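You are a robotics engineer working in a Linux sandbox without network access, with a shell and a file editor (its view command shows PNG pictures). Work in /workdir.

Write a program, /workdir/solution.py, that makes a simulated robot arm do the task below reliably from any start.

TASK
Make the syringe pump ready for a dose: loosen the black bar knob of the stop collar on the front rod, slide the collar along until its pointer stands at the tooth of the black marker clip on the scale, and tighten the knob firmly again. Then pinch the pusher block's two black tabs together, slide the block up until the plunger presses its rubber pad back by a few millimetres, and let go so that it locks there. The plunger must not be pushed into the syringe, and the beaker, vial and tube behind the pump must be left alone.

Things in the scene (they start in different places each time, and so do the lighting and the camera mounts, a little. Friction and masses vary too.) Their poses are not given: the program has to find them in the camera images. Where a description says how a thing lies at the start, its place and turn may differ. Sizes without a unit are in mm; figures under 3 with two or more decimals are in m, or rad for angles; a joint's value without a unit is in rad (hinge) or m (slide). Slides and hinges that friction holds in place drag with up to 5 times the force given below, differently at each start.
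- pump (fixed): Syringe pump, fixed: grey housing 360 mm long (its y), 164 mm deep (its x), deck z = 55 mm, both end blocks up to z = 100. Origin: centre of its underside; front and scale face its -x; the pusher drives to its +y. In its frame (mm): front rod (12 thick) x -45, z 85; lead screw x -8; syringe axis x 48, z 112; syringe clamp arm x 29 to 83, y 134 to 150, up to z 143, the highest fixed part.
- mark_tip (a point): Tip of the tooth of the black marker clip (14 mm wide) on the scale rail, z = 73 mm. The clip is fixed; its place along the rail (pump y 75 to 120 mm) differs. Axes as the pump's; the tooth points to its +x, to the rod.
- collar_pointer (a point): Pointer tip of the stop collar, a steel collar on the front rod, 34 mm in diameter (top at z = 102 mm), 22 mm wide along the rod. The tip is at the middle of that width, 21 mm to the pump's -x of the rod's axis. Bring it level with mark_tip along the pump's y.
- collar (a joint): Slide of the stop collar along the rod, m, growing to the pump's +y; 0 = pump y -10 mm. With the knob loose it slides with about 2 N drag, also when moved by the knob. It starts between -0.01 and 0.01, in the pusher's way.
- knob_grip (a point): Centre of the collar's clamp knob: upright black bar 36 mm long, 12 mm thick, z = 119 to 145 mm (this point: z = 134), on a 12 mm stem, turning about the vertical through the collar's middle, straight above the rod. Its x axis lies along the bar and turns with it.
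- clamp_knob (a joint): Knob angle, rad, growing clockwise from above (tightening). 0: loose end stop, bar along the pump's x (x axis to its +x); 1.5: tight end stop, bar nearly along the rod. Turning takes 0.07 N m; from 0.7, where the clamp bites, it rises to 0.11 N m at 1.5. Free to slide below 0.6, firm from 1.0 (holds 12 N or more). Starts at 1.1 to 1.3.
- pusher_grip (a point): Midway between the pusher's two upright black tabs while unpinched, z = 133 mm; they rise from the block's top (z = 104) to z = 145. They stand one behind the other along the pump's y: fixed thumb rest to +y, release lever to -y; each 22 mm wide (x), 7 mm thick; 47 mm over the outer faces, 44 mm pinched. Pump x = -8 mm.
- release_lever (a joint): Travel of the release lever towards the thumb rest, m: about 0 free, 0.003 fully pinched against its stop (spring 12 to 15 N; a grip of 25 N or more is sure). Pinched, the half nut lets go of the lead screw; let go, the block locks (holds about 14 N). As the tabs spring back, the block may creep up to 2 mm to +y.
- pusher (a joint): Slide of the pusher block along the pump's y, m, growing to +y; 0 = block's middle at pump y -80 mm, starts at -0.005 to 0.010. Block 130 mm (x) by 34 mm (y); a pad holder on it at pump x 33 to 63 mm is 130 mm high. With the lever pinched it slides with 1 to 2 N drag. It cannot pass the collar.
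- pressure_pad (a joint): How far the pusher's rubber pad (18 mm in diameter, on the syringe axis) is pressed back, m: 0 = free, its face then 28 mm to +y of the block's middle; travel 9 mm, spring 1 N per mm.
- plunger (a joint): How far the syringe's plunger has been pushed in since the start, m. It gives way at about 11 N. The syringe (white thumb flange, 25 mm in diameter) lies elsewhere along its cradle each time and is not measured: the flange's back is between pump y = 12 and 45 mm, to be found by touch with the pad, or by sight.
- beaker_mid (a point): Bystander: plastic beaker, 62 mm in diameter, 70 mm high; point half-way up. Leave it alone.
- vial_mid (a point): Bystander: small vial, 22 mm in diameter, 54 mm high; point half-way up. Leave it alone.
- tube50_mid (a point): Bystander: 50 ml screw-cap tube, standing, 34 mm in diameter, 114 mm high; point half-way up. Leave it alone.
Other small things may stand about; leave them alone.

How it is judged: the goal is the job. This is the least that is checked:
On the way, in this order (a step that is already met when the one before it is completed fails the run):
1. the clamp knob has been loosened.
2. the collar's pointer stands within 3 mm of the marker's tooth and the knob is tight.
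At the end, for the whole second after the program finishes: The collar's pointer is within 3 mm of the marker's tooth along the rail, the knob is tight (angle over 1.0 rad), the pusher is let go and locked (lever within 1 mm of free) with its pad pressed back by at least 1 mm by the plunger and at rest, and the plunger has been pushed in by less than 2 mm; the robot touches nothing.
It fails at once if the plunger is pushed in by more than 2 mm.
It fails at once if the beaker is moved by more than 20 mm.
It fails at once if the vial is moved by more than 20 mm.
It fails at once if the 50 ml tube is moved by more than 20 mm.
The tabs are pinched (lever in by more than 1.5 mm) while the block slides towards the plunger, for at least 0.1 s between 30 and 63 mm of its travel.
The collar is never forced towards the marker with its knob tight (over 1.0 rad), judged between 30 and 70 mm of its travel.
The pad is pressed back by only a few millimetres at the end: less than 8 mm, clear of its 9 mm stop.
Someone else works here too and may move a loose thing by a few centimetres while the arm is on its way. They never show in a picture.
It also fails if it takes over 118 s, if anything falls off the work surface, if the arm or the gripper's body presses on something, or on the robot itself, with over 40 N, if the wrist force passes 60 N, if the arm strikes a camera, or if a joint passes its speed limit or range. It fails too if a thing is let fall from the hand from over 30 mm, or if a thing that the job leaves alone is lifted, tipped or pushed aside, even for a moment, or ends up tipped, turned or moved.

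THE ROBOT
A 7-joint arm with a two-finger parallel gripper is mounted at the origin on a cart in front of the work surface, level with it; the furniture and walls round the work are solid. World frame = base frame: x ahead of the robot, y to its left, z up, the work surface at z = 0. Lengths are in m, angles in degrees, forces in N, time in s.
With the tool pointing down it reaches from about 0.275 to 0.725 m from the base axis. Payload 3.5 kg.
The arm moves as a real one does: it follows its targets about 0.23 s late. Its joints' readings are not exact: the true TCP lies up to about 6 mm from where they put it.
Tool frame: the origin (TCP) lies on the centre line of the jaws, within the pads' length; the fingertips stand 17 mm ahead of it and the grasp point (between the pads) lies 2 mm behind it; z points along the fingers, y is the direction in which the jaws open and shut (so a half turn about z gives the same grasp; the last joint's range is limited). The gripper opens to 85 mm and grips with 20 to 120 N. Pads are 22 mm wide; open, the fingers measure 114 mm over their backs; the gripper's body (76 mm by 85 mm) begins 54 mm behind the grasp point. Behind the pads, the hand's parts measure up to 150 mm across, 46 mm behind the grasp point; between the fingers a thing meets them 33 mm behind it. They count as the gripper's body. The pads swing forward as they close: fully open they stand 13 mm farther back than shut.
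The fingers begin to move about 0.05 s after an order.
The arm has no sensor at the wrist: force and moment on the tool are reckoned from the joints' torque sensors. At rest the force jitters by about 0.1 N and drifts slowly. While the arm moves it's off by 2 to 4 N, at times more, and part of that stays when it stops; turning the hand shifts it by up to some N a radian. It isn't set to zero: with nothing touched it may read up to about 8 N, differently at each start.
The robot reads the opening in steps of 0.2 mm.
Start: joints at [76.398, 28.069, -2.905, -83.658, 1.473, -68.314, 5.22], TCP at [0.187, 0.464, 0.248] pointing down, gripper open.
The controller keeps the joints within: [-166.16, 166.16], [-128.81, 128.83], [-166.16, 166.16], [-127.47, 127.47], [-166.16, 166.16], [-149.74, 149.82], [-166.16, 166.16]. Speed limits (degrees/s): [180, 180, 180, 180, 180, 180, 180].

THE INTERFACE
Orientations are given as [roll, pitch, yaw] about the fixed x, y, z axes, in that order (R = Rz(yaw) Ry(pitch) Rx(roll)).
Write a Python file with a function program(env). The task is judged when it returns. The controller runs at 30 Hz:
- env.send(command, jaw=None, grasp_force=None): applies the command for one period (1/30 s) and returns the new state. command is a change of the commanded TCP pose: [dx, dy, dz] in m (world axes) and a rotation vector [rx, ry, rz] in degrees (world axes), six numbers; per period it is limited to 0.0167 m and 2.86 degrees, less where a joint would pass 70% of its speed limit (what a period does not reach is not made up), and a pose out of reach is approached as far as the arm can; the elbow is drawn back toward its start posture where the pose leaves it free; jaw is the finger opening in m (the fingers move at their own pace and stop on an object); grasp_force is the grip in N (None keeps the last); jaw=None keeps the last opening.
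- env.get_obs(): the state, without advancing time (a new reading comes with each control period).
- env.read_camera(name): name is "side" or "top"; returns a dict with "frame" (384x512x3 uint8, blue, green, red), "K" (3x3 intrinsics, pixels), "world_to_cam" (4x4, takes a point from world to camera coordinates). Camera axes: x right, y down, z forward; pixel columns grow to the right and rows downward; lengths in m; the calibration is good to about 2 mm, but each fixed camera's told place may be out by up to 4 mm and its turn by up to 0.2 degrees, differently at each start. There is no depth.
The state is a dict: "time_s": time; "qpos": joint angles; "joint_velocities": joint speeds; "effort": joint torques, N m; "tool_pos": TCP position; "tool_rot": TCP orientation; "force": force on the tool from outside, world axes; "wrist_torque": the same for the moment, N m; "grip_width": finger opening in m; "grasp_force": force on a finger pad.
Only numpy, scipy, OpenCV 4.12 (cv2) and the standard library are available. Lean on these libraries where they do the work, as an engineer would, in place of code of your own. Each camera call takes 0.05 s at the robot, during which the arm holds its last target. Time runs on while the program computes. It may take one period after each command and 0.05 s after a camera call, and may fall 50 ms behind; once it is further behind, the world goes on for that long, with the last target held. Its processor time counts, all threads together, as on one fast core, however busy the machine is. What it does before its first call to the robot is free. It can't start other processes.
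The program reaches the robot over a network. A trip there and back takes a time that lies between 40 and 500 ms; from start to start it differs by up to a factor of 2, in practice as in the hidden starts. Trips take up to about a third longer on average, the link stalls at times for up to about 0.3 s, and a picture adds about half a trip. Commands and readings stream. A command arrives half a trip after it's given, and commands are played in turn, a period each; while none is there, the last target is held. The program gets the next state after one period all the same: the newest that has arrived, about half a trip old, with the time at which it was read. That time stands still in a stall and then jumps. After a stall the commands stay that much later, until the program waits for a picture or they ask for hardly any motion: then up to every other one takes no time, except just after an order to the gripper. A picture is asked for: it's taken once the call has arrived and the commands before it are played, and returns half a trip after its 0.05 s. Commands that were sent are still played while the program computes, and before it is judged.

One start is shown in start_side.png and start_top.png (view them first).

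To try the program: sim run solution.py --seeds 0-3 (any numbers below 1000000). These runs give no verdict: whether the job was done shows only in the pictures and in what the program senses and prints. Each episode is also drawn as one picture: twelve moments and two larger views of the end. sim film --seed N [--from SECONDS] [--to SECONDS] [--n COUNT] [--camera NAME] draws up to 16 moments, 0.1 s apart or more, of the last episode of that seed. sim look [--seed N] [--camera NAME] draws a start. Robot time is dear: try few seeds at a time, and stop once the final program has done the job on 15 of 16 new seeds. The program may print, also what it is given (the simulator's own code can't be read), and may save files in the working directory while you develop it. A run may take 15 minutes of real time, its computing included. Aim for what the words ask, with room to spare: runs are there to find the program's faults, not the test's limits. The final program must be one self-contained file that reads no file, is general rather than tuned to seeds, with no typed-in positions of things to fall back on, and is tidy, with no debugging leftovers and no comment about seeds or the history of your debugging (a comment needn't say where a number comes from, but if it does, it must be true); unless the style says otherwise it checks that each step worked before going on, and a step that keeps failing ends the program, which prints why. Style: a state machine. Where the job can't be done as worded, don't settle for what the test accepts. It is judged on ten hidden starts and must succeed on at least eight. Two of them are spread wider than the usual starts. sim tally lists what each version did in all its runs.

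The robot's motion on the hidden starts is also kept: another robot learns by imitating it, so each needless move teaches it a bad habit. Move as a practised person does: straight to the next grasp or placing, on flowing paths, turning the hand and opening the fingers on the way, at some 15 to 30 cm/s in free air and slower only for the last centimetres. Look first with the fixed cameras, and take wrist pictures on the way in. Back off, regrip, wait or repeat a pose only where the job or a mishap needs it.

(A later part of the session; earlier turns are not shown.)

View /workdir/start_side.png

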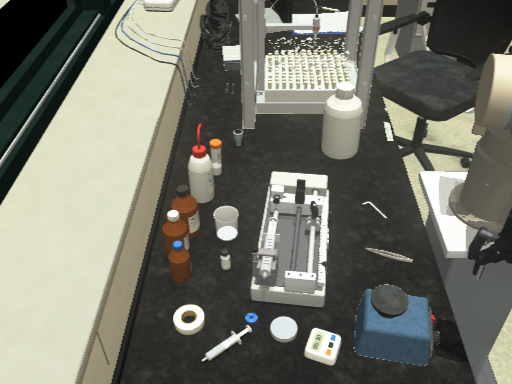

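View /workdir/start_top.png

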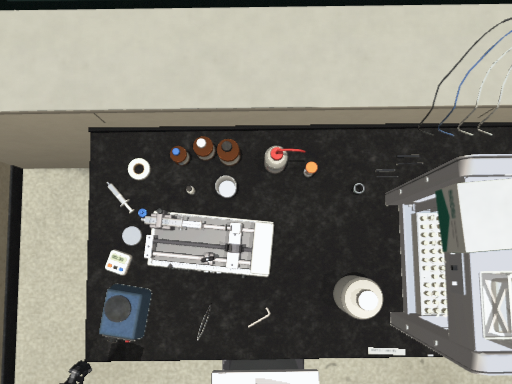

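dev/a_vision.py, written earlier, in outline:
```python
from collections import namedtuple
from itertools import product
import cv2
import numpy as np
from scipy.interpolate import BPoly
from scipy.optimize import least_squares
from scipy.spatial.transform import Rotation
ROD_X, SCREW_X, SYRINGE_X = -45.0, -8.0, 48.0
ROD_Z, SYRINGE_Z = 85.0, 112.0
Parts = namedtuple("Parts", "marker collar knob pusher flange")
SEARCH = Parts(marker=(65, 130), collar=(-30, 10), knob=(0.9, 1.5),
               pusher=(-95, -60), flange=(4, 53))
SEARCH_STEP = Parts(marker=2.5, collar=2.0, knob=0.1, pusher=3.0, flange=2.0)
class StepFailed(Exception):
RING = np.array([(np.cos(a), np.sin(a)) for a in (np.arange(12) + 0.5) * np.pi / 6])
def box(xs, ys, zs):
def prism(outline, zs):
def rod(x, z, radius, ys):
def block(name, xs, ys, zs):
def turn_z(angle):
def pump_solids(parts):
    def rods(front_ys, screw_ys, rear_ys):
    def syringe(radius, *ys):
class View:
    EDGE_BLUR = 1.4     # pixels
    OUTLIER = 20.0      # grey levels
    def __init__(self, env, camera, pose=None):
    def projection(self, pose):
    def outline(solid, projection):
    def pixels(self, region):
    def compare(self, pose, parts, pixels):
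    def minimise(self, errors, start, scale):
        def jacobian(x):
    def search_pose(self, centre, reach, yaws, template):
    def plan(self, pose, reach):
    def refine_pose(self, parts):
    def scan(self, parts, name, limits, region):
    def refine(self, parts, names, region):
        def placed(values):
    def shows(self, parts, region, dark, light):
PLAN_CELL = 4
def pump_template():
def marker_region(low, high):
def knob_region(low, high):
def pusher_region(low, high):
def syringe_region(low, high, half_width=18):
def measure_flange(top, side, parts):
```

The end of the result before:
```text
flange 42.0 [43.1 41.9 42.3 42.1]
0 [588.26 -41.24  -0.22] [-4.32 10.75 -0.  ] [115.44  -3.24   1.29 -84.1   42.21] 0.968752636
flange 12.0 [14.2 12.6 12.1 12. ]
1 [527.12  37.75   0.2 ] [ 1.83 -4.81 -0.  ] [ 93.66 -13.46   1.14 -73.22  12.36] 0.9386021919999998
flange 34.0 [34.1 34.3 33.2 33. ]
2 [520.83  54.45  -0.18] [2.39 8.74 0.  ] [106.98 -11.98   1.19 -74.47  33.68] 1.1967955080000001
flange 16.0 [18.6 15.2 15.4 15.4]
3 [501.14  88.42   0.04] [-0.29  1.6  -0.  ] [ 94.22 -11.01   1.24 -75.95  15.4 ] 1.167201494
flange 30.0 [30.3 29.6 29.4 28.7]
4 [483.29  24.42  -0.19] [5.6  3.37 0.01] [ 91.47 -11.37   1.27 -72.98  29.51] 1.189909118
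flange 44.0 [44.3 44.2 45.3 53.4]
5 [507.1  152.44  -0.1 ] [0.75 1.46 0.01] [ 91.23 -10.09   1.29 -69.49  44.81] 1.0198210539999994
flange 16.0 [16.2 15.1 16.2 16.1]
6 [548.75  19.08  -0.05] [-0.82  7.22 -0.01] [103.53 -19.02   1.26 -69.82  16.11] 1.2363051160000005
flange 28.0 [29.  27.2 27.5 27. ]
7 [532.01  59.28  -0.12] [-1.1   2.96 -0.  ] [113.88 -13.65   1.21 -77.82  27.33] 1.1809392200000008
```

```bash
cd /workdir; cat > dev/exp1.py <<'E'

import pickle
def program(env):
    top,side=View(env,'top'),View(env,'side');parts=survey(top,side)
    pose=0.6*top.pose+0.4*side.pose
    R=turn_z(pose[2]);O=np.r_[pose[:2],0]
    log=[];pics={}
    def meas(o): return np.r_[R.T@(o['tool_pos']*1000-O),np.radians(o['tool_rot'][2])-pose[2]]
    o=env.get_obs();S=dict(cmd=meas(o),o=o,jaw=85.,tag='')
    def send(c,jaw=None,f=20):
        d=c-S['cmd'];S['cmd']=c.copy()
        if jaw is not None:S['jaw']=jaw
        o=S['o']=env.send(np.r_[R@d[:3]/1000,0,0,np.degrees(d[3])],S['jaw']/1000,f)
        log.append(np.r_[o['time_s'],c,S['jaw'],meas(o),R.T@o['force'],R.T@o['wrist_torque'],o['grip_width']*1000,o['grasp_force'],o['tool_rot'][:2],o['qpos'],o['effort']])
    def F(): return R.T@S['o']['force']
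    def move(t,T,jaw=None,f=20):
        a=S['cmd'].copy();n=int(T*30)
        for i in range(1,n+1): send(a+(t-a)*(1-np.cos(np.pi*i/n))/2,jaw,f)
    def wait(T,f=20): move(S['cmd'].copy(),T,None,f)
    k=np.array([ROD_X,parts.collar,185,-parts.knob])
    move(k,3.2,45);wait(1)
    pics['h']=[env.read_camera(n) for n in('top','side')]
    k[2]=136;move(k,1);wait(1)
    F0=F()
    while S['jaw']>8 and np.linalg.norm(F()-F0)<3: send(S['cmd'],S['jaw']-.2)
    wait(1)
    n=np.array([np.sin(parts.knob),np.cos(parts.knob),0,0])
    off=np.sign((F()-F0)@n[:3])*(S['o']['grip_width']*1000-12)/2
    print(off,F()-F0)
    k=k+n*off;move(k,.6);wait(.5);send(k,0);wait(1);wait(1,40)
    pics['g']=[env.read_camera(n) for n in('top','side')]
    for d in([1,0,0,0],[-1,0,0,0],[0,0,0,0],[0,.7,0,0],[0,-.7,0,0],[0,0,0,0],[0,0,0,.15]):
        move(k+d,.5,None,40);wait(.8,40)
    for i in range(150):
        c=S['cmd'].copy();c[3]+=.005;c[:2]+=.003*(F()-F0)[:2];send(c,None,40)
    wait(1,40);move(S['cmd']+[0,parts.marker-parts.collar,0,0],2,None,40);wait(1,40)
    pics['e']=[env.read_camera(n) for n in('top','side')]
    send(S['cmd'],45);wait(1.5)
    pickle.dump((np.array(log),pics,parts,top.pose,side.pose),open('data/exp.pkl','wb'))
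E
cat dev/a_vision.py dev/exp1.py > dev/probe.py; sim run dev/probe.py --seeds 3; python3 -c "
import pickle,numpy as np,cv2,sys
class U(pickle.Unpickler):
  def find_class(s,m,n):
    if n=='Parts':
      sys.path.insert(0,'dev');import a_vision;return a_vision.Parts
    return super().find_class(m,n)
L,pics,*_=U(open('data/exp.pkl','rb')).load()
for r in L[::6]: print(' '.join('%7.2f'%v for v in r[:20]))
print(L[0,20:27],L[130,20:27],L[-1,20:27])
cv2.imwrite('/tmp/a.png',np.hstack([np.vstack([cv2.resize(c['frame'][60:330,130:430],None,fx=2,fy=2) for c in v]) for v in pics.values()]))
"
```

```text
seed 3: ran (41.74 s, 0.47 s of it while the program computed)
  peaks (forces smoothed over 0.04 s; joint_speed as a share of its limit): {'wrist_N': 11.79, 'joint_speed': 0.16}
  printed:
    flange 16.0 [18.6 15.2 15.4 15.4]
    -0.1899999999999995 [ 4.45052989  1.63718993 -3.42122838]
seed 3 drawn, picture: /workdir/pics/film_9_3.png
1 run
   1.40 -302.15  383.09  242.25    1.15   45.00 -302.22  383.20  242.26    1.15    1.77    0.35    1.73    0.08   -0.15   -0.04   85.32    0.00  180.00    0.82
   1.59 -298.85  378.05  241.51    1.12   45.00 -302.22  383.20  242.26    1.15    1.70    0.31    1.89    0.08   -0.14   -0.04   85.32    0.00  180.00    0.82
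   1.81 -290.75  365.63  239.71    1.05   45.00 -302.22  383.20  242.25    1.15    1.74    0.15    1.80    0.06   -0.15   -0.04   73.21    0.00  180.00    0.82
   1.98 -278.15  346.31  236.90    0.93   45.00 -300.61  382.88  243.91    1.14    2.20   -0.27    0.30   -0.01   -0.15   -0.06   47.81    0.00  179.94    0.58
   2.20 -261.52  320.83  233.20    0.77   45.00 -293.93  376.33  246.25    1.09    0.33    0.97   -0.45    0.02   -0.01    0.03   44.99    0.00  179.98    0.09
   2.39 -241.52  290.18  228.75    0.59   45.00 -285.30  363.53  244.78    1.01    0.61   -0.28    0.63   -0.01   -0.05   -0.04   44.99    0.00  180.00    0.03
   2.57 -218.91  255.52  223.72    0.38   45.00 -274.27  347.01  242.67    0.91    1.00    0.20    1.18    0.03   -0.09   -0.02   44.99    0.00  179.98    0.02
   2.80 -194.56  218.20  218.29    0.15   45.00 -256.47  320.02  238.75    0.75    1.52   -1.19    1.09   -0.06   -0.12   -0.07   44.99    0.00 -179.99   -0.01
   3.00 -169.40  179.64  212.69   -0.08   45.00 -236.32  289.51  234.42    0.56    1.59   -0.60   -0.31   -0.06   -0.08   -0.05   44.99    0.00 -179.98   -0.01
   3.21 -144.40  141.33  207.13   -0.32   45.00 -212.50  253.66  230.14    0.34    2.71   -0.84    1.48   -0.04   -0.24   -0.04   44.99    0.00 -179.87   -0.10
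   3.38 -120.53  104.74  201.81   -0.54   45.00 -191.09  221.33  225.86    0.15    0.93   -0.60   -0.52   -0.07   -0.03   -0.02   44.99    0.00 -179.79   -0.11
   3.58  -98.70   71.28  196.95   -0.74   45.00 -167.12  184.73  220.44   -0.08    0.94   -0.16    0.47   -0.03   -0.08    0.00   44.99    0.00 -179.78   -0.08
   3.81  -79.74   42.23  192.73   -0.92   45.00 -139.72  139.30  212.97   -0.35    1.14   -0.74    0.47   -0.08   -0.07    0.02   44.99    0.00 -179.94    0.09
   4.00  -64.39   18.71  189.32   -1.06   45.00 -117.13  105.01  208.01   -0.56    2.75   -1.79    0.24   -0.13   -0.16    0.02   44.99    0.00 -179.94    0.08
   4.20  -53.24    1.62  186.84   -1.16   45.00  -95.59   72.22  203.14   -0.76    0.84   -1.17    0.91   -0.12   -0.07    0.00   44.99    0.00 -179.93    0.06
   4.41  -46.72   -8.38  185.38   -1.22   45.00  -76.06   42.76  198.75   -0.93   -0.23   -2.39    0.47   -0.19    0.02   -0.06   44.99    0.00 -179.88    0.02
   4.61  -45.00  -11.01  185.00   -1.24   45.00  -61.32   18.53  195.91   -1.07    0.86   -1.72    1.15   -0.17   -0.06    0.00   44.99    0.00 -179.89   -0.08
   4.78  -45.00  -11.01  185.00   -1.24   45.00  -52.18    4.66  193.56   -1.16   -0.46   -2.16    0.60   -0.18    0.03   -0.04   44.99    0.00 -179.88    0.01
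   4.99  -45.00  -11.01  185.00   -1.24   45.00  -45.39   -4.43  191.63   -1.22   -1.07   -1.93   -0.84   -0.12    0.08   -0.06   44.99    0.00 -179.95    0.03
   5.18  -45.00  -11.01  185.00   -1.24   45.00  -43.36   -6.84  190.47   -1.24    0.90   -2.04   -0.90   -0.11   -0.06    0.04   44.99    0.00  179.88    0.02
   5.34  -45.00  -11.01  185.00   -1.24   45.00  -42.68   -7.43  191.11   -1.24    0.70   -1.56   -0.87   -0.08   -0.06    0.01   44.99    0.00 -180.00    0.01
   6.64  -45.00  -11.01  184.87   -1.24   45.00  -42.86   -7.98  191.01   -1.24    1.53   -1.47   -0.13   -0.10   -0.10    0.06   44.99    0.00  180.00    0.00
   6.84  -45.00  -11.01  178.71   -1.24   45.00  -42.86   -7.98  191.02   -1.24    1.56   -1.47   -0.11   -0.11   -0.10    0.04   44.99    0.00 -180.00    0.00
   7.00  -45.00  -11.01  165.59   -1.24   45.00  -42.86   -7.98  191.02   -1.24    1.56   -1.50   -0.04   -0.09   -0.08    0.06   44.99    0.00 -180.00    0.00
   7.22  -45.00  -11.01  150.53   -1.24   45.00  -42.63   -7.94  189.35   -1.24    2.13   -1.85    0.36   -0.14   -0.13    0.07   44.99    0.00 -179.96   -0.00
   7.43  -45.00  -11.01  139.28   -1.24   45.00  -42.21   -7.81  181.40   -1.24    0.26   -3.01    0.67   -0.22   -0.01   -0.00   44.99    0.00 -179.81    0.01
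   7.62  -45.00  -11.01  136.00   -1.24   45.00  -42.83   -7.91  167.30   -1.24    1.16   -3.08    0.81   -0.26   -0.08    0.02   44.99    0.00 -179.99    0.01
   7.81  -45.00  -11.01  136.00   -1.24   45.00  -42.70   -8.02  156.07   -1.24    1.04   -2.73    0.60   -0.21   -0.07    0.04   44.99    0.00 -179.99   -0.00
   8.04  -45.00  -11.01  136.00   -1.24   45.00  -43.01   -8.02  145.07   -1.24    0.92   -2.62    1.42   -0.25   -0.06    0.02   44.99    0.00  179.96    0.00
   8.18  -45.00  -11.01  136.00   -1.24   45.00  -42.85   -8.07  142.89   -1.24    0.61   -3.33    0.99   -0.25   -0.04    0.02   44.99    0.00  179.98   -0.01
   8.44  -45.00  -11.01  136.00   -1.24   45.00  -43.13   -8.12  141.41   -1.24    0.57   -3.34    0.79   -0.26   -0.04    0.01   44.99    0.00  179.91   -0.01
   8.64  -45.00  -11.01  136.00   -1.24   44.80  -42.88   -8.03  141.93   -1.24    0.42   -3.01   -0.01   -0.22   -0.04   -0.01   44.99    0.00  179.99   -0.00
   8.82  -45.00  -11.01  136.00   -1.24   43.60  -42.87   -8.00  142.00   -1.24    0.51   -2.90   -0.11   -0.21   -0.03   -0.00   44.99    0.00  180.00    0.00
   9.04  -45.00  -11.01  136.00   -1.24   42.40  -42.86   -8.00  142.02   -1.24    0.45   -2.79   -0.03   -0.19   -0.03   -0.00   44.82    0.00 -180.00    0.00
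   9.22  -45.00  -11.01  136.00   -1.24   41.20  -42.86   -8.00  142.03   -1.24    0.36   -2.78   -0.10   -0.19   -0.02   -0.00   43.66    0.00 -180.00    0.00
   9.44  -45.00  -11.01  136.00   -1.24   40.00  -42.86   -8.00  142.03   -1.24    0.41   -2.79   -0.08   -0.20   -0.02   -0.00   42.50    0.00 -180.00    0.00
   9.62  -45.00  -11.01  136.00   -1.24   38.80  -42.86   -8.00  142.03   -1.24    0.45   -2.70   -0.05   -0.19   -0.04   -0.01   41.33    0.00 -180.00    0.00
   9.83  -45.00  -11.01  136.00   -1.24   37.60  -42.85   -7.99  142.03   -1.24    0.38   -2.80    0.00   -0.18   -0.02   -0.00   40.01    0.00 -180.00    0.00
  10.01  -45.00  -11.01  136.00   -1.24   36.40  -42.86   -7.99  142.03   -1.24    0.39   -2.83    0.05   -0.19   -0.02    0.01   39.01    0.00 -180.00    0.00
  10.23  -45.00  -11.01  136.00   -1.24   35.20  -42.86   -7.99  142.03   -1.24    0.38   -2.84   -0.01   -0.20   -0.02   -0.00   37.68    0.00 -180.00    0.00
  10.43  -45.00  -11.01  136.00   -1.24   34.00  -42.86   -7.99  142.03   -1.24    0.37   -2.81    0.03   -0.18   -0.02    0.01   36.52    0.00 -180.00    0.00
  10.60  -45.00  -11.01  136.00   -1.24   32.80  -42.86   -7.99  142.03   -1.24    0.39   -2.67    0.03   -0.17   -0.01   -0.02   35.36    0.00 -180.00    0.00
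  10.84  -45.00  -11.01  136.00   -1.24   31.60  -42.86   -7.99  142.03   -1.24    0.42   -2.73   -0.05   -0.20   -0.04    0.01   34.03    0.00 -180.00    0.00
  11.04  -45.00  -11.01  136.00   -1.24   30.40  -42.85   -7.99  142.03   -1.24    0.36   -2.74    0.04   -0.20   -0.03   -0.00   32.87    0.00 -180.00    0.00
  11.24  -45.00  -11.01  136.00   -1.24   29.20  -42.86   -7.99  142.03   -1.24    0.38   -2.72    0.02   -0.18   -0.03   -0.01   31.54    0.00 -180.00    0.00
  11.43  -45.00  -11.01  136.00   -1.24   28.00  -42.86   -7.99  142.03   -1.24    0.34   -2.68   -0.08   -0.17   -0.02    0.01   30.38    0.00 -180.00    0.00
  11.62  -45.00  -11.01  136.00   -1.24   26.80  -42.86   -7.99  142.03   -1.24    0.26   -2.76   -0.02   -0.18   -0.01   -0.01   29.38    0.00 -180.00    0.00
  11.81  -45.00  -11.01  136.00   -1.24   25.60  -42.86   -7.98  142.03   -1.24    0.25   -2.64   -0.16   -0.17   -0.01   -0.01   28.22    0.00 -180.00    0.00
  12.01  -45.00  -11.01  136.00   -1.24   24.40  -42.85   -7.98  142.03   -1.24    0.29   -2.72   -0.10   -0.17   -0.01    0.01   27.06    0.00 -180.00    0.00
  12.22  -45.00  -11.01  136.00   -1.24   23.20  -42.86   -7.99  142.03   -1.24    0.29   -2.64   -0.09   -0.16   -0.03    0.01   25.73    0.00 -180.00    0.00
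  12.40  -45.00  -11.01  136.00   -1.24   22.00  -42.86   -7.98  142.03   -1.24    0.33   -2.74   -0.04   -0.18   -0.02    0.00   24.57    0.00 -180.00    0.00
  12.63  -45.00  -11.01  136.00   -1.24   20.80  -42.85   -7.98  142.03   -1.24    0.29   -2.64   -0.12   -0.18   -0.03   -0.01   23.24    0.00 -180.00    0.00
  12.84  -45.00  -11.01  136.00   -1.24   19.60  -42.86   -7.98  142.03   -1.24    0.30   -2.57   -0.10   -0.19   -0.02   -0.00   22.08    0.00 -180.00    0.00
  13.01  -45.00  -11.01  136.00   -1.24   18.40  -42.85   -7.98  142.03   -1.24    0.30   -2.67   -0.11   -0.18   -0.03   -0.00   21.08    0.00 -180.00    0.00
  13.23  -45.00  -11.01  136.00   -1.24   17.20  -42.85   -7.98  142.03   -1.24    0.29   -2.68   -0.18   -0.17   -0.01   -0.01   19.59    0.00 -180.00    0.00
  13.40  -45.00  -11.01  136.00   -1.24   16.00  -42.86   -7.98  142.03   -1.24    0.33   -2.65   -0.12   -0.17   -0.02   -0.01   18.59    0.00 -180.00    0.00
  13.62  -45.00  -11.01  136.00   -1.24   14.80  -42.86   -7.98  142.03   -1.24    0.34   -2.65   -0.15   -0.17   -0.02   -0.01   17.26    0.00 -180.00    0.00
  13.84  -45.00  -11.01  136.00   -1.24   13.60  -42.86   -7.98  142.03   -1.24    0.30   -2.60   -0.18   -0.17   -0.01   -0.00   16.10    0.00 -180.00    0.00
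  14.04  -45.00  -11.01  136.00   -1.24   12.40  -42.85   -7.98  142.03   -1.24    0.32   -2.64   -0.16   -0.18   -0.01    0.01   14.77    0.00 -180.00    0.00
  14.18  -45.00  -11.01  136.00   -1.24   11.20  -42.63   -7.89  142.07   -1.24    1.05   -2.18   -0.71   -0.10   -0.17    0.00   14.11    0.38 -179.97    0.00
  14.42  -45.00  -11.01  136.00   -1.24   10.60  -42.20   -7.71  142.12   -1.24    3.94   -2.14   -2.63   -0.01   -0.79    0.03   12.62    1.89 -179.91   -0.00
  14.65  -45.00  -11.01  136.00   -1.24   10.60  -42.05   -7.66  142.18   -1.24    4.99   -1.49   -3.46    0.12   -1.16    0.17   11.62   19.46 -179.89   -0.01
  14.83  -45.00  -11.01  136.00   -1.24   10.60  -42.05   -7.65  142.18   -1.24    5.00   -1.40   -3.63    0.14   -1.20    0.18   11.62   19.42 -179.89   -0.01
  14.93  -45.00  -11.01  136.00   -1.24   10.60  -42.05   -7.65  142.18   -1.24    5.20   -1.42   -3.72    0.14   -1.22    0.17   11.62   19.42 -179.89   -0.01
  15.24  -45.00  -11.01  136.00   -1.24   10.60  -42.06   -7.65  142.18   -1.24    5.37   -1.41   -3.92    0.12   -1.27    0.18   11.62   19.43 -179.89   -0.01
  15.43  -45.01  -11.02  136.00   -1.24   10.60  -42.05   -7.66  142.18   -1.24    5.16   -1.37   -3.68    0.13   -1.21    0.17   11.62   19.48 -179.89   -0.01
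  15.64  -45.09  -11.04  136.00   -1.24   10.60  -42.06   -7.65  142.18   -1.24    5.39   -1.38   -3.86    0.13   -1.26    0.18   11.62   19.46 -179.89   -0.01
  15.83  -45.17  -11.07  136.00   -1.24   10.60  -42.05   -7.65  142.18   -1.24    5.32   -1.50   -3.58    0.14   -1.22    0.18   11.62   19.48 -179.89   -0.01
  15.97  -45.18  -11.08  136.00   -1.24   10.60  -42.06   -7.66  142.18   -1.24    5.51   -1.47   -3.84    0.13   -1.26    0.18   11.62   19.46 -179.89   -0.01
  16.24  -45.18  -11.08  136.00   -1.24   10.60  -42.08   -7.66  142.19   -1.24    5.68   -1.42   -4.02    0.13   -1.29    0.18   11.62   19.46 -179.88   -0.01
  16.45  -45.18  -11.08  136.00   -1.24   10.60  -42.08   -7.66  142.19   -1.24    5.75   -1.50   -4.07    0.12   -1.31    0.18   11.62   19.44 -179.87   -0.01
  16.65  -45.18  -11.08  136.00   -1.24    0.00  -42.09   -7.66  142.19   -1.24    5.74   -1.47   -4.13    0.13   -1.32    0.18   11.62   19.45 -179.87   -0.01
  16.84  -45.18  -11.08  136.00   -1.24    0.00  -42.09   -7.66  142.19   -1.24    5.75   -1.48   -4.21    0.14   -1.33    0.19   11.62   19.44 -179.87   -0.01
  17.04  -45.18  -11.08  136.00   -1.24    0.00  -42.09   -7.66  142.19   -1.24    5.67   -1.46   -4.14    0.14   -1.32    0.17   11.62   19.44 -179.87   -0.01
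  17.25  -45.18  -11.08  136.00   -1.24    0.00  -42.09   -7.66  142.19   -1.24    5.69   -1.39   -4.09    0.13   -1.34    0.19   11.62   19.44 -179.87   -0.01
  17.43  -45.18  -11.08  136.00   -1.24    0.00  -42.09   -7.66  142.19   -1.24    5.69   -1.43   -4.11    0.12   -1.31    0.18   11.62   19.44 -179.87   -0.01
  17.63  -45.18  -11.08  136.00   -1.24    0.00  -42.09   -7.66  142.19   -1.24    5.77   -1.48   -4.13    0.14   -1.32    0.19   11.62   19.44 -179.87   -0.01
  17.85  -45.18  -11.08  136.00   -1.24    0.00  -42.05   -7.65  142.27   -1.24    5.50   -1.27   -4.45    0.08   -1.22    0.26   11.12   46.10 -179.86   -0.01
  18.04  -45.18  -11.08  136.00   -1.24    0.00  -42.05   -7.66  142.26   -1.24    5.46   -1.27   -2.94    0.12   -1.25    0.25   11.12   46.27 -179.87   -0.01
  18.23  -45.18  -11.08  136.00   -1.24    0.00  -42.05   -7.66  142.26   -1.24    5.45   -1.36   -3.13    0.10   -1.23    0.24   11.12   46.24 -179.87   -0.01
  18.42  -45.18  -11.08  136.00   -1.24    0.00  -42.04   -7.66  142.26   -1.24    5.53   -1.40   -2.77    0.10   -1.25    0.25   11.12   46.27 -179.87   -0.01
  19.63  -44.93  -11.08  136.00   -1.24    0.00  -42.05   -7.66  142.26   -1.24    5.88   -1.42   -3.34    0.11   -1.31    0.23   11.12   46.19 -179.87   -0.01
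  19.78  -44.35  -11.08  136.00   -1.24    0.00  -42.05   -7.66  142.26   -1.24    5.89   -1.45   -3.34    0.11   -1.31    0.24   11.12   46.19 -179.87   -0.01
  20.03  -44.18  -11.08  136.00   -1.24    0.00  -42.05   -7.68  142.26   -1.24    5.70   -0.95   -3.05    0.19   -1.28    0.25   11.12   46.22 -179.87   -0.01
  20.23  -44.18  -11.08  136.00   -1.24    0.00  -42.02   -7.69  142.25   -1.24    4.83   -0.72   -1.33    0.26   -1.10    0.23   11.12   46.48 -179.87    0.00
  20.38  -44.18  -11.08  136.00   -1.24    0.00  -42.00   -7.71  142.24   -1.24    3.96   -0.31   -0.19    0.34   -0.95    0.26   11.12   46.67 -179.88    0.00
  20.63  -44.18  -11.08  136.00   -1.24    0.00  -42.00   -7.73  142.24   -1.24    4.83    0.27   -0.66    0.48   -1.14    0.26   11.12   46.57 -179.89    0.01
  20.82  -44.27  -11.08  136.00   -1.24    0.00  -42.00   -7.73  142.24   -1.24    4.61    0.33   -0.07    0.48   -1.10    0.25   11.12   46.62 -179.90    0.01
  21.02  -45.28  -11.08  136.00   -1.24    0.00  -41.99   -7.73  142.24   -1.24    4.48    0.40    0.16    0.49   -1.05    0.25   11.12   46.65 -179.90    0.01
  21.20  -46.16  -11.08  136.00   -1.24    0.00  -41.99   -7.73  142.23   -1.24    4.40    0.34    0.48    0.51   -1.02    0.26   11.12   46.69 -179.90    0.01
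  21.43  -46.18  -11.08  136.00   -1.24    0.00  -41.98   -7.73  142.23   -1.24    4.43    0.17    0.58    0.48   -1.02    0.24   11.12   46.68 -179.90    0.01
  21.62  -46.18  -11.08  136.00   -1.24    0.00  -42.05   -7.73  142.25   -1.24    6.12    0.31   -1.45    0.53   -1.46    0.24   11.12   46.42 -179.88    0.01
  21.83  -46.18  -11.08  136.00   -1.24    0.00  -42.12   -7.76  142.26   -1.24    7.42    0.63   -2.02    0.54   -1.70    0.24   11.12   46.32 -179.83    0.01
  22.02  -46.18  -11.08  136.00   -1.24    0.00  -42.13   -7.76  142.26   -1.24    7.70    0.77   -2.31    0.56   -1.75    0.25   11.12   46.29 -179.82    0.01
  22.23  -45.93  -11.08  136.00   -1.24    0.00  -42.13   -7.76  142.26   -1.24    7.80    0.70   -2.27    0.55   -1.75    0.26   11.12   46.28 -179.82    0.01
  22.37  -45.35  -11.08  136.00   -1.24    0.00  -42.14   -7.76  142.26   -1.24    7.90    0.75   -2.37    0.56   -1.76    0.24   11.12   46.28 -179.82    0.01
  22.64  -45.18  -11.08  136.00   -1.24    0.00  -42.14   -7.76  142.26   -1.24    7.89    0.74   -2.40    0.56   -1.77    0.24   11.12   46.27 -179.82    0.01
  22.79  -45.18  -11.08  136.00   -1.24    0.00  -42.14   -7.76  142.26   -1.24    7.84    0.80   -2.27    0.58   -1.76    0.24   11.12   46.27 -179.82    0.01
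  23.03  -45.18  -11.08  136.00   -1.24    0.00  -42.14   -7.76  142.26   -1.24    7.87    0.77   -2.31    0.58   -1.78    0.26   11.12   46.28 -179.82    0.01
  23.24  -45.18  -11.08  136.00   -1.24    0.00  -42.13   -7.76  142.26   -1.24    7.97    0.90   -2.38    0.57   -1.78    0.24   11.12   46.27 -179.82    0.01
  23.44  -45.18  -11.04  136.00   -1.24    0.00  -42.14   -7.76  142.26   -1.24    8.07    0.84   -2.30    0.57   -1.78    0.25   11.12   46.27 -179.82    0.01
  23.64  -45.18  -10.69  136.00   -1.24    0.00  -42.14   -7.76  142.26   -1.24    8.03    0.94   -2.40    0.56   -1.78    0.25   11.12   46.27 -179.82    0.01
  23.79  -45.18  -10.38  136.00   -1.24    0.00  -42.14   -7.76  142.26   -1.24    7.95    0.88   -2.37    0.58   -1.76    0.25   11.12   46.27 -179.82    0.01
  23.98  -45.18  -10.38  136.00   -1.24    0.00  -42.14   -7.76  142.26   -1.24    8.02    0.82   -2.25    0.57   -1.78    0.27   11.12   46.28 -179.82    0.01
  24.22  -45.18  -10.38  136.00   -1.24    0.00  -42.14   -7.76  142.26   -1.24    7.77    0.88   -2.32    0.57   -1.75    0.29   11.12   46.31 -179.82    0.01
  24.42  -45.18  -10.38  136.00   -1.24    0.00  -42.14   -7.76  142.26   -1.24    7.85    1.04   -2.26    0.58   -1.75    0.29   11.12   46.33 -179.82    0.01
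  24.61  -45.18  -10.38  136.00   -1.24    0.00  -42.14   -7.76  142.26   -1.24    7.84    1.07   -2.23    0.57   -1.76    0.28   11.12   46.33 -179.82    0.01
  24.82  -45.18  -10.73  136.00   -1.24    0.00  -42.14   -7.76  142.26   -1.24    7.81    1.01   -2.18    0.58   -1.75    0.27   11.12   46.32 -179.82    0.01
  24.99  -45.18  -11.54  136.00   -1.24    0.00  -42.14   -7.76  142.26   -1.24    7.76    1.10   -2.30    0.59   -1.78    0.27   11.12   46.32 -179.82    0.01
  25.18  -45.18  -11.78  136.00   -1.24    0.00  -42.13   -7.73  142.26   -1.24    7.57    0.70   -1.69    0.48   -1.69    0.24   11.12   46.34 -179.83   -0.00
  25.43  -45.18  -11.78  136.00   -1.24    0.00  -42.13   -7.74  142.26   -1.24    7.50    0.86   -1.63    0.53   -1.69    0.24   11.12   46.34 -179.83   -0.00
  25.62  -45.18  -11.78  136.00   -1.24    0.00  -42.11   -7.79  142.25   -1.24    7.14    1.84   -1.25    0.76   -1.60    0.21   11.12   46.44 -179.82    0.01
  25.82  -45.18  -11.78  136.00   -1.24    0.00  -42.11   -7.82  142.25   -1.24    6.94    2.45   -0.99    0.90   -1.56    0.20   11.12   46.48 -179.82    0.01
  26.02  -45.18  -11.74  136.00   -1.24    0.00  -42.11   -7.82  142.25   -1.24    6.89    2.53   -0.92    0.92   -1.55    0.22   11.12   46.48 -179.82    0.01
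  26.22  -45.18  -11.39  136.00   -1.24    0.00  -42.10   -7.82  142.25   -1.24    6.91    2.63   -0.90    0.93   -1.56    0.20   11.12   46.48 -179.82    0.01
  26.42  -45.18  -11.08  136.00   -1.24    0.00  -42.10   -7.82  142.25   -1.24    6.93    2.65   -0.99    0.93   -1.56    0.20   11.12   46.48 -179.82    0.01
  26.64  -45.18  -11.08  136.00   -1.24    0.00  -42.11   -7.83  142.25   -1.24    6.89    2.70   -0.90    0.92   -1.55    0.21   11.12   46.48 -179.82    0.01
  26.80  -45.18  -11.08  136.00   -1.24    0.00  -42.10   -7.82  142.26   -1.24    6.96    2.60   -0.86    0.92   -1.54    0.20   11.12   46.49 -179.82    0.01
  27.02  -45.18  -11.08  136.00   -1.24    0.00  -42.10   -7.82  142.25   -1.24    6.93    2.63   -0.96    0.92   -1.55    0.22   11.12   46.50 -179.82    0.01
  27.23  -45.18  -11.08  136.00   -1.24    0.00  -42.11   -7.83  142.25   -1.24    7.02    2.60   -0.82    0.92   -1.55    0.24   11.12   46.49 -179.82    0.01
  27.43  -45.18  -11.08  136.00   -1.20    0.00  -42.11   -7.83  142.25   -1.24    6.91    2.61   -0.99    0.91   -1.55    0.22   11.12   46.50 -179.82    0.01
  27.63  -45.18  -11.08  136.00   -1.12    0.00  -42.10   -7.82  142.25   -1.24    6.93    2.53   -1.00    0.93   -1.55    0.22   11.12   46.49 -179.82    0.01
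  27.83  -45.18  -11.08  136.00   -1.09    0.00  -42.02   -7.74  142.22   -1.23    4.59   -0.49    2.35    0.41   -1.05   -0.09   11.12   46.83 -179.86   -0.01
  27.99  -45.18  -11.08  136.00   -1.09    0.00  -42.12   -7.76  142.21   -1.19    5.72   -1.37    0.24    0.27   -1.32   -0.09   11.12   46.39 -179.91   -0.01
  28.19  -45.18  -11.08  136.00   -1.09    0.00  -42.30   -7.83  142.19   -1.12    6.93   -1.38   -2.55    0.20   -1.58   -0.09   11.12   46.03 -179.93   -0.01
  28.40  -45.18  -11.08  136.00   -1.09    0.00  -42.34   -7.86  142.17   -1.10    7.44   -1.20   -2.64    0.26   -1.57   -0.04   11.12   46.03 -179.93   -0.01
  28.62  -45.14  -11.06  136.00   -1.08    0.00  -42.35   -7.87  142.16   -1.09    7.58   -0.94   -2.85    0.26   -1.56   -0.03   11.12   46.03 -179.93   -0.01
  28.83  -45.01  -11.02  136.00   -1.05    0.00  -42.36   -7.92  142.18   -1.09    7.85    0.62   -3.96    0.59   -1.63   -0.03   11.12   45.89 -179.93   -0.01
  28.99  -44.87  -10.96  136.00   -1.02    0.00  -42.42   -7.92  142.20   -1.09    9.37    0.24   -7.18    0.52   -1.96   -0.02   11.12   45.44 -179.92   -0.02
  29.19  -44.70  -10.90  136.00   -0.99    0.00  -42.46   -7.94  142.20   -1.08    9.38    0.96   -8.08    0.58   -1.98   -0.03   11.12   45.34 -179.92   -0.02
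  29.39  -44.56  -10.84  136.00   -0.96    0.00  -42.41   -7.92  142.14   -1.05    6.58   -0.77   -1.65    0.19   -1.41   -0.05   11.12   46.23 -179.95   -0.01
  29.63  -44.46  -10.80  136.00   -0.93    0.00  -42.44   -7.95  142.10   -1.02    7.14   -0.36   -0.74    0.22   -1.36   -0.02   11.12   46.29 -179.99   -0.01
  29.81  -44.34  -10.75  136.00   -0.90    0.00  -42.47   -7.97  142.09   -0.99    6.40   -0.39   -0.10    0.17   -1.28   -0.02   11.12   46.28  179.99    0.00
  30.03  -44.24  -10.71  136.00   -0.87    0.00  -42.52   -8.01  142.06   -0.96    6.43   -0.66    1.54    0.03   -1.19   -0.00   11.12   46.43  179.98    0.00
  30.23  -44.14  -10.67  136.00   -0.84    0.00  -42.54   -8.03  142.03   -0.93    5.01   -1.84    1.82   -0.12   -0.97   -0.04   11.12   46.54  179.96    0.01
  30.41  -44.07  -10.66  136.00   -0.81    0.00  -42.55   -8.05  142.01   -0.90    4.40   -3.00    1.54   -0.28   -0.79   -0.04   11.12   46.63  179.95    0.01
  30.57  -44.01  -10.67  136.00   -0.78    0.00  -42.55   -8.06  141.99   -0.88    2.75   -3.81    1.65   -0.41   -0.50   -0.07   11.12   46.71  179.94    0.02
  30.77  -43.98  -10.69  136.00   -0.75    0.00  -42.55   -8.08  141.97   -0.85    1.26   -3.88    3.14   -0.58   -0.18   -0.08   11.12   46.82  179.93    0.02
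  31.00  -43.99  -10.71  136.00   -0.72    0.00  -42.55   -8.11  141.94   -0.81   -0.31   -4.70    4.83   -0.82    0.19   -0.07   11.12   46.94  179.91    0.03
  31.23  -44.01  -10.75  136.00   -0.69    0.00  -42.54   -8.13  141.92   -0.78   -1.61   -6.47    5.37   -1.12    0.57   -0.08   11.12   47.05  179.91    0.04
  31.43  -44.06  -10.81  136.00   -0.66    0.00  -42.58   -8.18  141.91   -0.75   -2.20   -6.27    4.95   -1.14    0.66   -0.09   11.12   47.04  179.90    0.05
  31.62  -44.11  -10.86  136.00   -0.63    0.00  -42.61   -8.23  141.90   -0.72   -2.39   -6.56    5.20   -1.17    0.70   -0.10   11.12   47.07  179.90    0.05
  31.82  -44.16  -10.93  136.00   -0.60    0.00  -42.65   -8.19  141.90   -0.69   -2.80   -6.80    5.47   -1.15    0.73   -0.12   11.12   47.08  179.90    0.06
  32.00  -44.21  -10.99  136.00   -0.57    0.00  -42.69   -8.24  141.90   -0.66   -1.57   -5.82    4.79   -1.07    0.68   -0.05   11.12   47.07  179.91    0.06
  32.21  -44.26  -11.04  136.00   -0.54    0.00  -42.73   -8.30  141.90   -0.63   -1.99   -5.41    4.34   -1.03    0.69   -0.06   11.12   47.06  179.91    0.06
  32.43  -44.31  -11.09  136.00   -0.51    0.00  -42.78   -8.37  141.90   -0.60   -3.04   -6.15    4.25   -1.08    0.75   -0.12   11.12   47.05  179.91    0.06
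  32.64  -44.38  -11.15  136.00   -0.48    0.00  -42.82   -8.43  141.90   -0.57   -3.37   -6.62    4.39   -1.14    0.76   -0.14   11.12   47.04  179.91    0.07
  32.83  -44.45  -11.21  136.00   -0.45    0.00  -42.86   -8.48  141.90   -0.54   -2.65   -6.70    5.19   -1.14    0.67   -0.13   11.12   47.03  179.92    0.07
  33.02  -44.50  -11.27  136.00   -0.42    0.00  -42.90   -8.53  141.90   -0.51   -2.01   -5.21    5.33   -1.07    0.62   -0.05   11.12   47.01  179.92    0.07
  33.23  -44.54  -11.31  136.00   -0.39    0.00  -42.93   -8.59  141.91   -0.48   -1.60   -4.81    4.68   -1.03    0.58   -0.05   11.12   46.99  179.93    0.07
  33.44  -44.58  -11.34  136.00   -0.36    0.00  -42.97   -8.64  141.91   -0.45   -1.69   -6.19    4.31   -1.12    0.58   -0.12   11.12   46.97  179.93    0.07
  33.63  -44.60  -11.38  136.00   -0.34    0.00  -43.00   -8.69  141.91   -0.42   -2.01   -5.62    3.41   -1.07    0.61   -0.11   11.12   46.96  179.93    0.07
  33.83  -44.60  -11.38  136.00   -0.34    0.00  -43.02   -8.73  141.91   -0.39   -1.47   -5.32    3.38   -1.05    0.57   -0.09   11.12   46.95  179.94    0.07
  34.03  -44.60  -11.38  136.00   -0.34    0.00  -43.05   -8.77  141.91   -0.36   -1.90   -5.07    3.00   -1.02    0.59   -0.09   11.12   46.93  179.94    0.07
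  34.20  -44.60  -11.38  136.00   -0.34    0.00  -43.06   -8.76  141.91   -0.34   -1.11   -5.00    3.63   -1.03    0.54   -0.07   11.12   46.95  179.94    0.07
  34.43  -44.60  -11.38  136.00   -0.34    0.00  -43.16   -8.81  141.99   -0.34    1.40   -4.10   -5.03   -0.90   -0.02   -0.03   11.12   45.81  179.98    0.02
  34.61  -44.60  -11.09  136.00   -0.34    0.00  -43.03   -8.78  141.96   -0.34   -1.89   -4.68   -0.98   -1.00    0.80   -0.03   11.12   46.29  179.97    0.03
  34.82  -44.60   -6.83  136.00   -0.34    0.00  -43.03   -8.70  141.96   -0.34   -1.63   -4.69   -0.85   -1.00    0.76   -0.05   11.12   46.30  179.97    0.03
  35.03  -44.60    2.14  136.00   -0.34    0.00  -43.03   -8.69  141.96   -0.34   -1.67   -4.75   -0.86   -1.01    0.75   -0.06   11.12   46.31  179.97    0.03
  35.23  -44.60   14.93  136.00   -0.34    0.00  -43.03   -7.66  141.96   -0.34   -1.81   -5.64   -0.76   -1.09    0.76   -0.06   11.12   46.29  179.96    0.02
  35.42  -44.60   30.30  136.00   -0.34    0.00  -43.01   -3.26  141.96   -0.34   -2.67   -6.85    0.26   -1.22    0.74   -0.11   11.12   46.30  179.95    0.02
  35.62  -44.60   46.74  136.00   -0.34    0.00  -42.97    6.26  141.96   -0.34   -1.35   -8.59   -0.10   -1.35    0.68   -0.15   11.12   46.33  179.95    0.02
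  35.83  -44.60   62.64  136.00   -0.34    0.00  -42.92   19.15  141.96   -0.34   -0.66   -7.45    0.81   -1.30    0.61   -0.10   11.12   46.36  179.95    0.02
  36.02  -44.60   76.44  136.00   -0.34    0.00  -42.87   33.64  141.97   -0.34   -2.19   -6.82   -0.80   -1.21    0.71   -0.11   11.12   46.32  179.95    0.02
  36.23  -44.60   86.80  136.00   -0.34    0.00  -42.83   50.01  141.99   -0.34   -2.82   -7.13   -0.82   -1.25    0.64   -0.10   11.12   46.29  179.94    0.00
  36.43  -44.60   92.70  136.00   -0.34    0.00  -42.80   65.97  142.00   -0.34   -1.60   -6.00    0.38   -1.18    0.45   -0.01   11.12   46.29  179.97    0.00
  36.60  -44.60   93.85  136.00   -0.34    0.00  -42.78   77.53  142.01   -0.34   -0.10   -7.50   -0.07   -1.25    0.35   -0.04   11.12   46.36 -179.99    0.02
  36.83  -44.60   93.85  136.00   -0.34    0.00  -42.71   89.45  142.00   -0.34   -1.68   -7.19    0.97   -1.18    0.54   -0.09   11.12   46.50 -179.98    0.03
  37.03  -44.60   93.85  136.00   -0.34    0.00  -42.68   95.05  142.01   -0.34   -1.02   -6.75    2.16   -1.13    0.54   -0.09   11.12   46.62 -180.00    0.02
  37.23  -44.60   93.85  136.00   -0.34    0.00  -42.66   96.69  142.00   -0.34   -0.95   -6.55    3.26   -1.12    0.58   -0.09   11.12   46.73  180.00    0.02
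  37.40  -44.60   93.85  136.00   -0.34    0.00  -42.65   97.34  141.99   -0.34   -1.25   -6.73    4.55   -1.14    0.62   -0.13   11.12   46.85  179.99    0.02
  38.64  -44.60   93.85  136.00   -0.34   45.00  -42.63   97.48  141.99   -0.34   -1.42   -6.27    4.40   -0.99    0.70   -0.10   11.12   46.85  179.98    0.01
  38.87  -44.60   93.85  136.00   -0.34   45.00  -42.63   97.48  141.99   -0.34   -1.43   -6.25    4.32   -1.00    0.71   -0.10   11.12   46.85  179.98    0.01
  39.04  -44.60   93.85  136.00   -0.34   45.00  -41.87   98.50  142.27   -0.34    2.65   -3.37    1.52   -0.26   -0.21   -0.04   24.40    0.00 -179.90   -0.06
  39.25  -44.60   93.85  136.00   -0.34   45.00  -41.73   97.73  142.22   -0.34    3.16   -2.44    1.66   -0.21   -0.27   -0.03   44.99    0.00 -179.92   -0.07
  39.45  -44.60   93.85  136.00   -0.34   45.00  -41.93   97.33  142.15   -0.34    3.58   -1.91    1.61   -0.16   -0.27   -0.00   44.99    0.00 -179.94   -0.05
  39.63  -44.60   93.85  136.00   -0.34   45.00  -42.24   97.06  142.08   -0.34    3.45   -1.77    2.26   -0.17   -0.28    0.01   44.99    0.00 -179.98   -0.02
  39.85  -44.60   93.85  136.00   -0.34   45.00  -42.53   96.87  141.96   -0.34    3.31   -1.88    2.27   -0.18   -0.29    0.01   44.99    0.00  180.00    0.01
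  40.07  -44.60   93.85  136.00   -0.34   45.00  -42.74   96.75  141.87   -0.34    3.08   -1.99    2.36   -0.19   -0.28   -0.00   44.99    0.00  179.98    0.03
[ 76.39804109  28.51616471  -2.8055929  -84.0261894    1.52993396
 -68.31107521   5.21955012] [ 28.70276102  33.94320302 -18.5069834  -89.4912219   11.99688463
 -58.52625978  75.84334428] [ 31.44103713  34.90710673  -4.29236109 -93.39140405   3.12767664
 -51.84583566  43.41015772]
```

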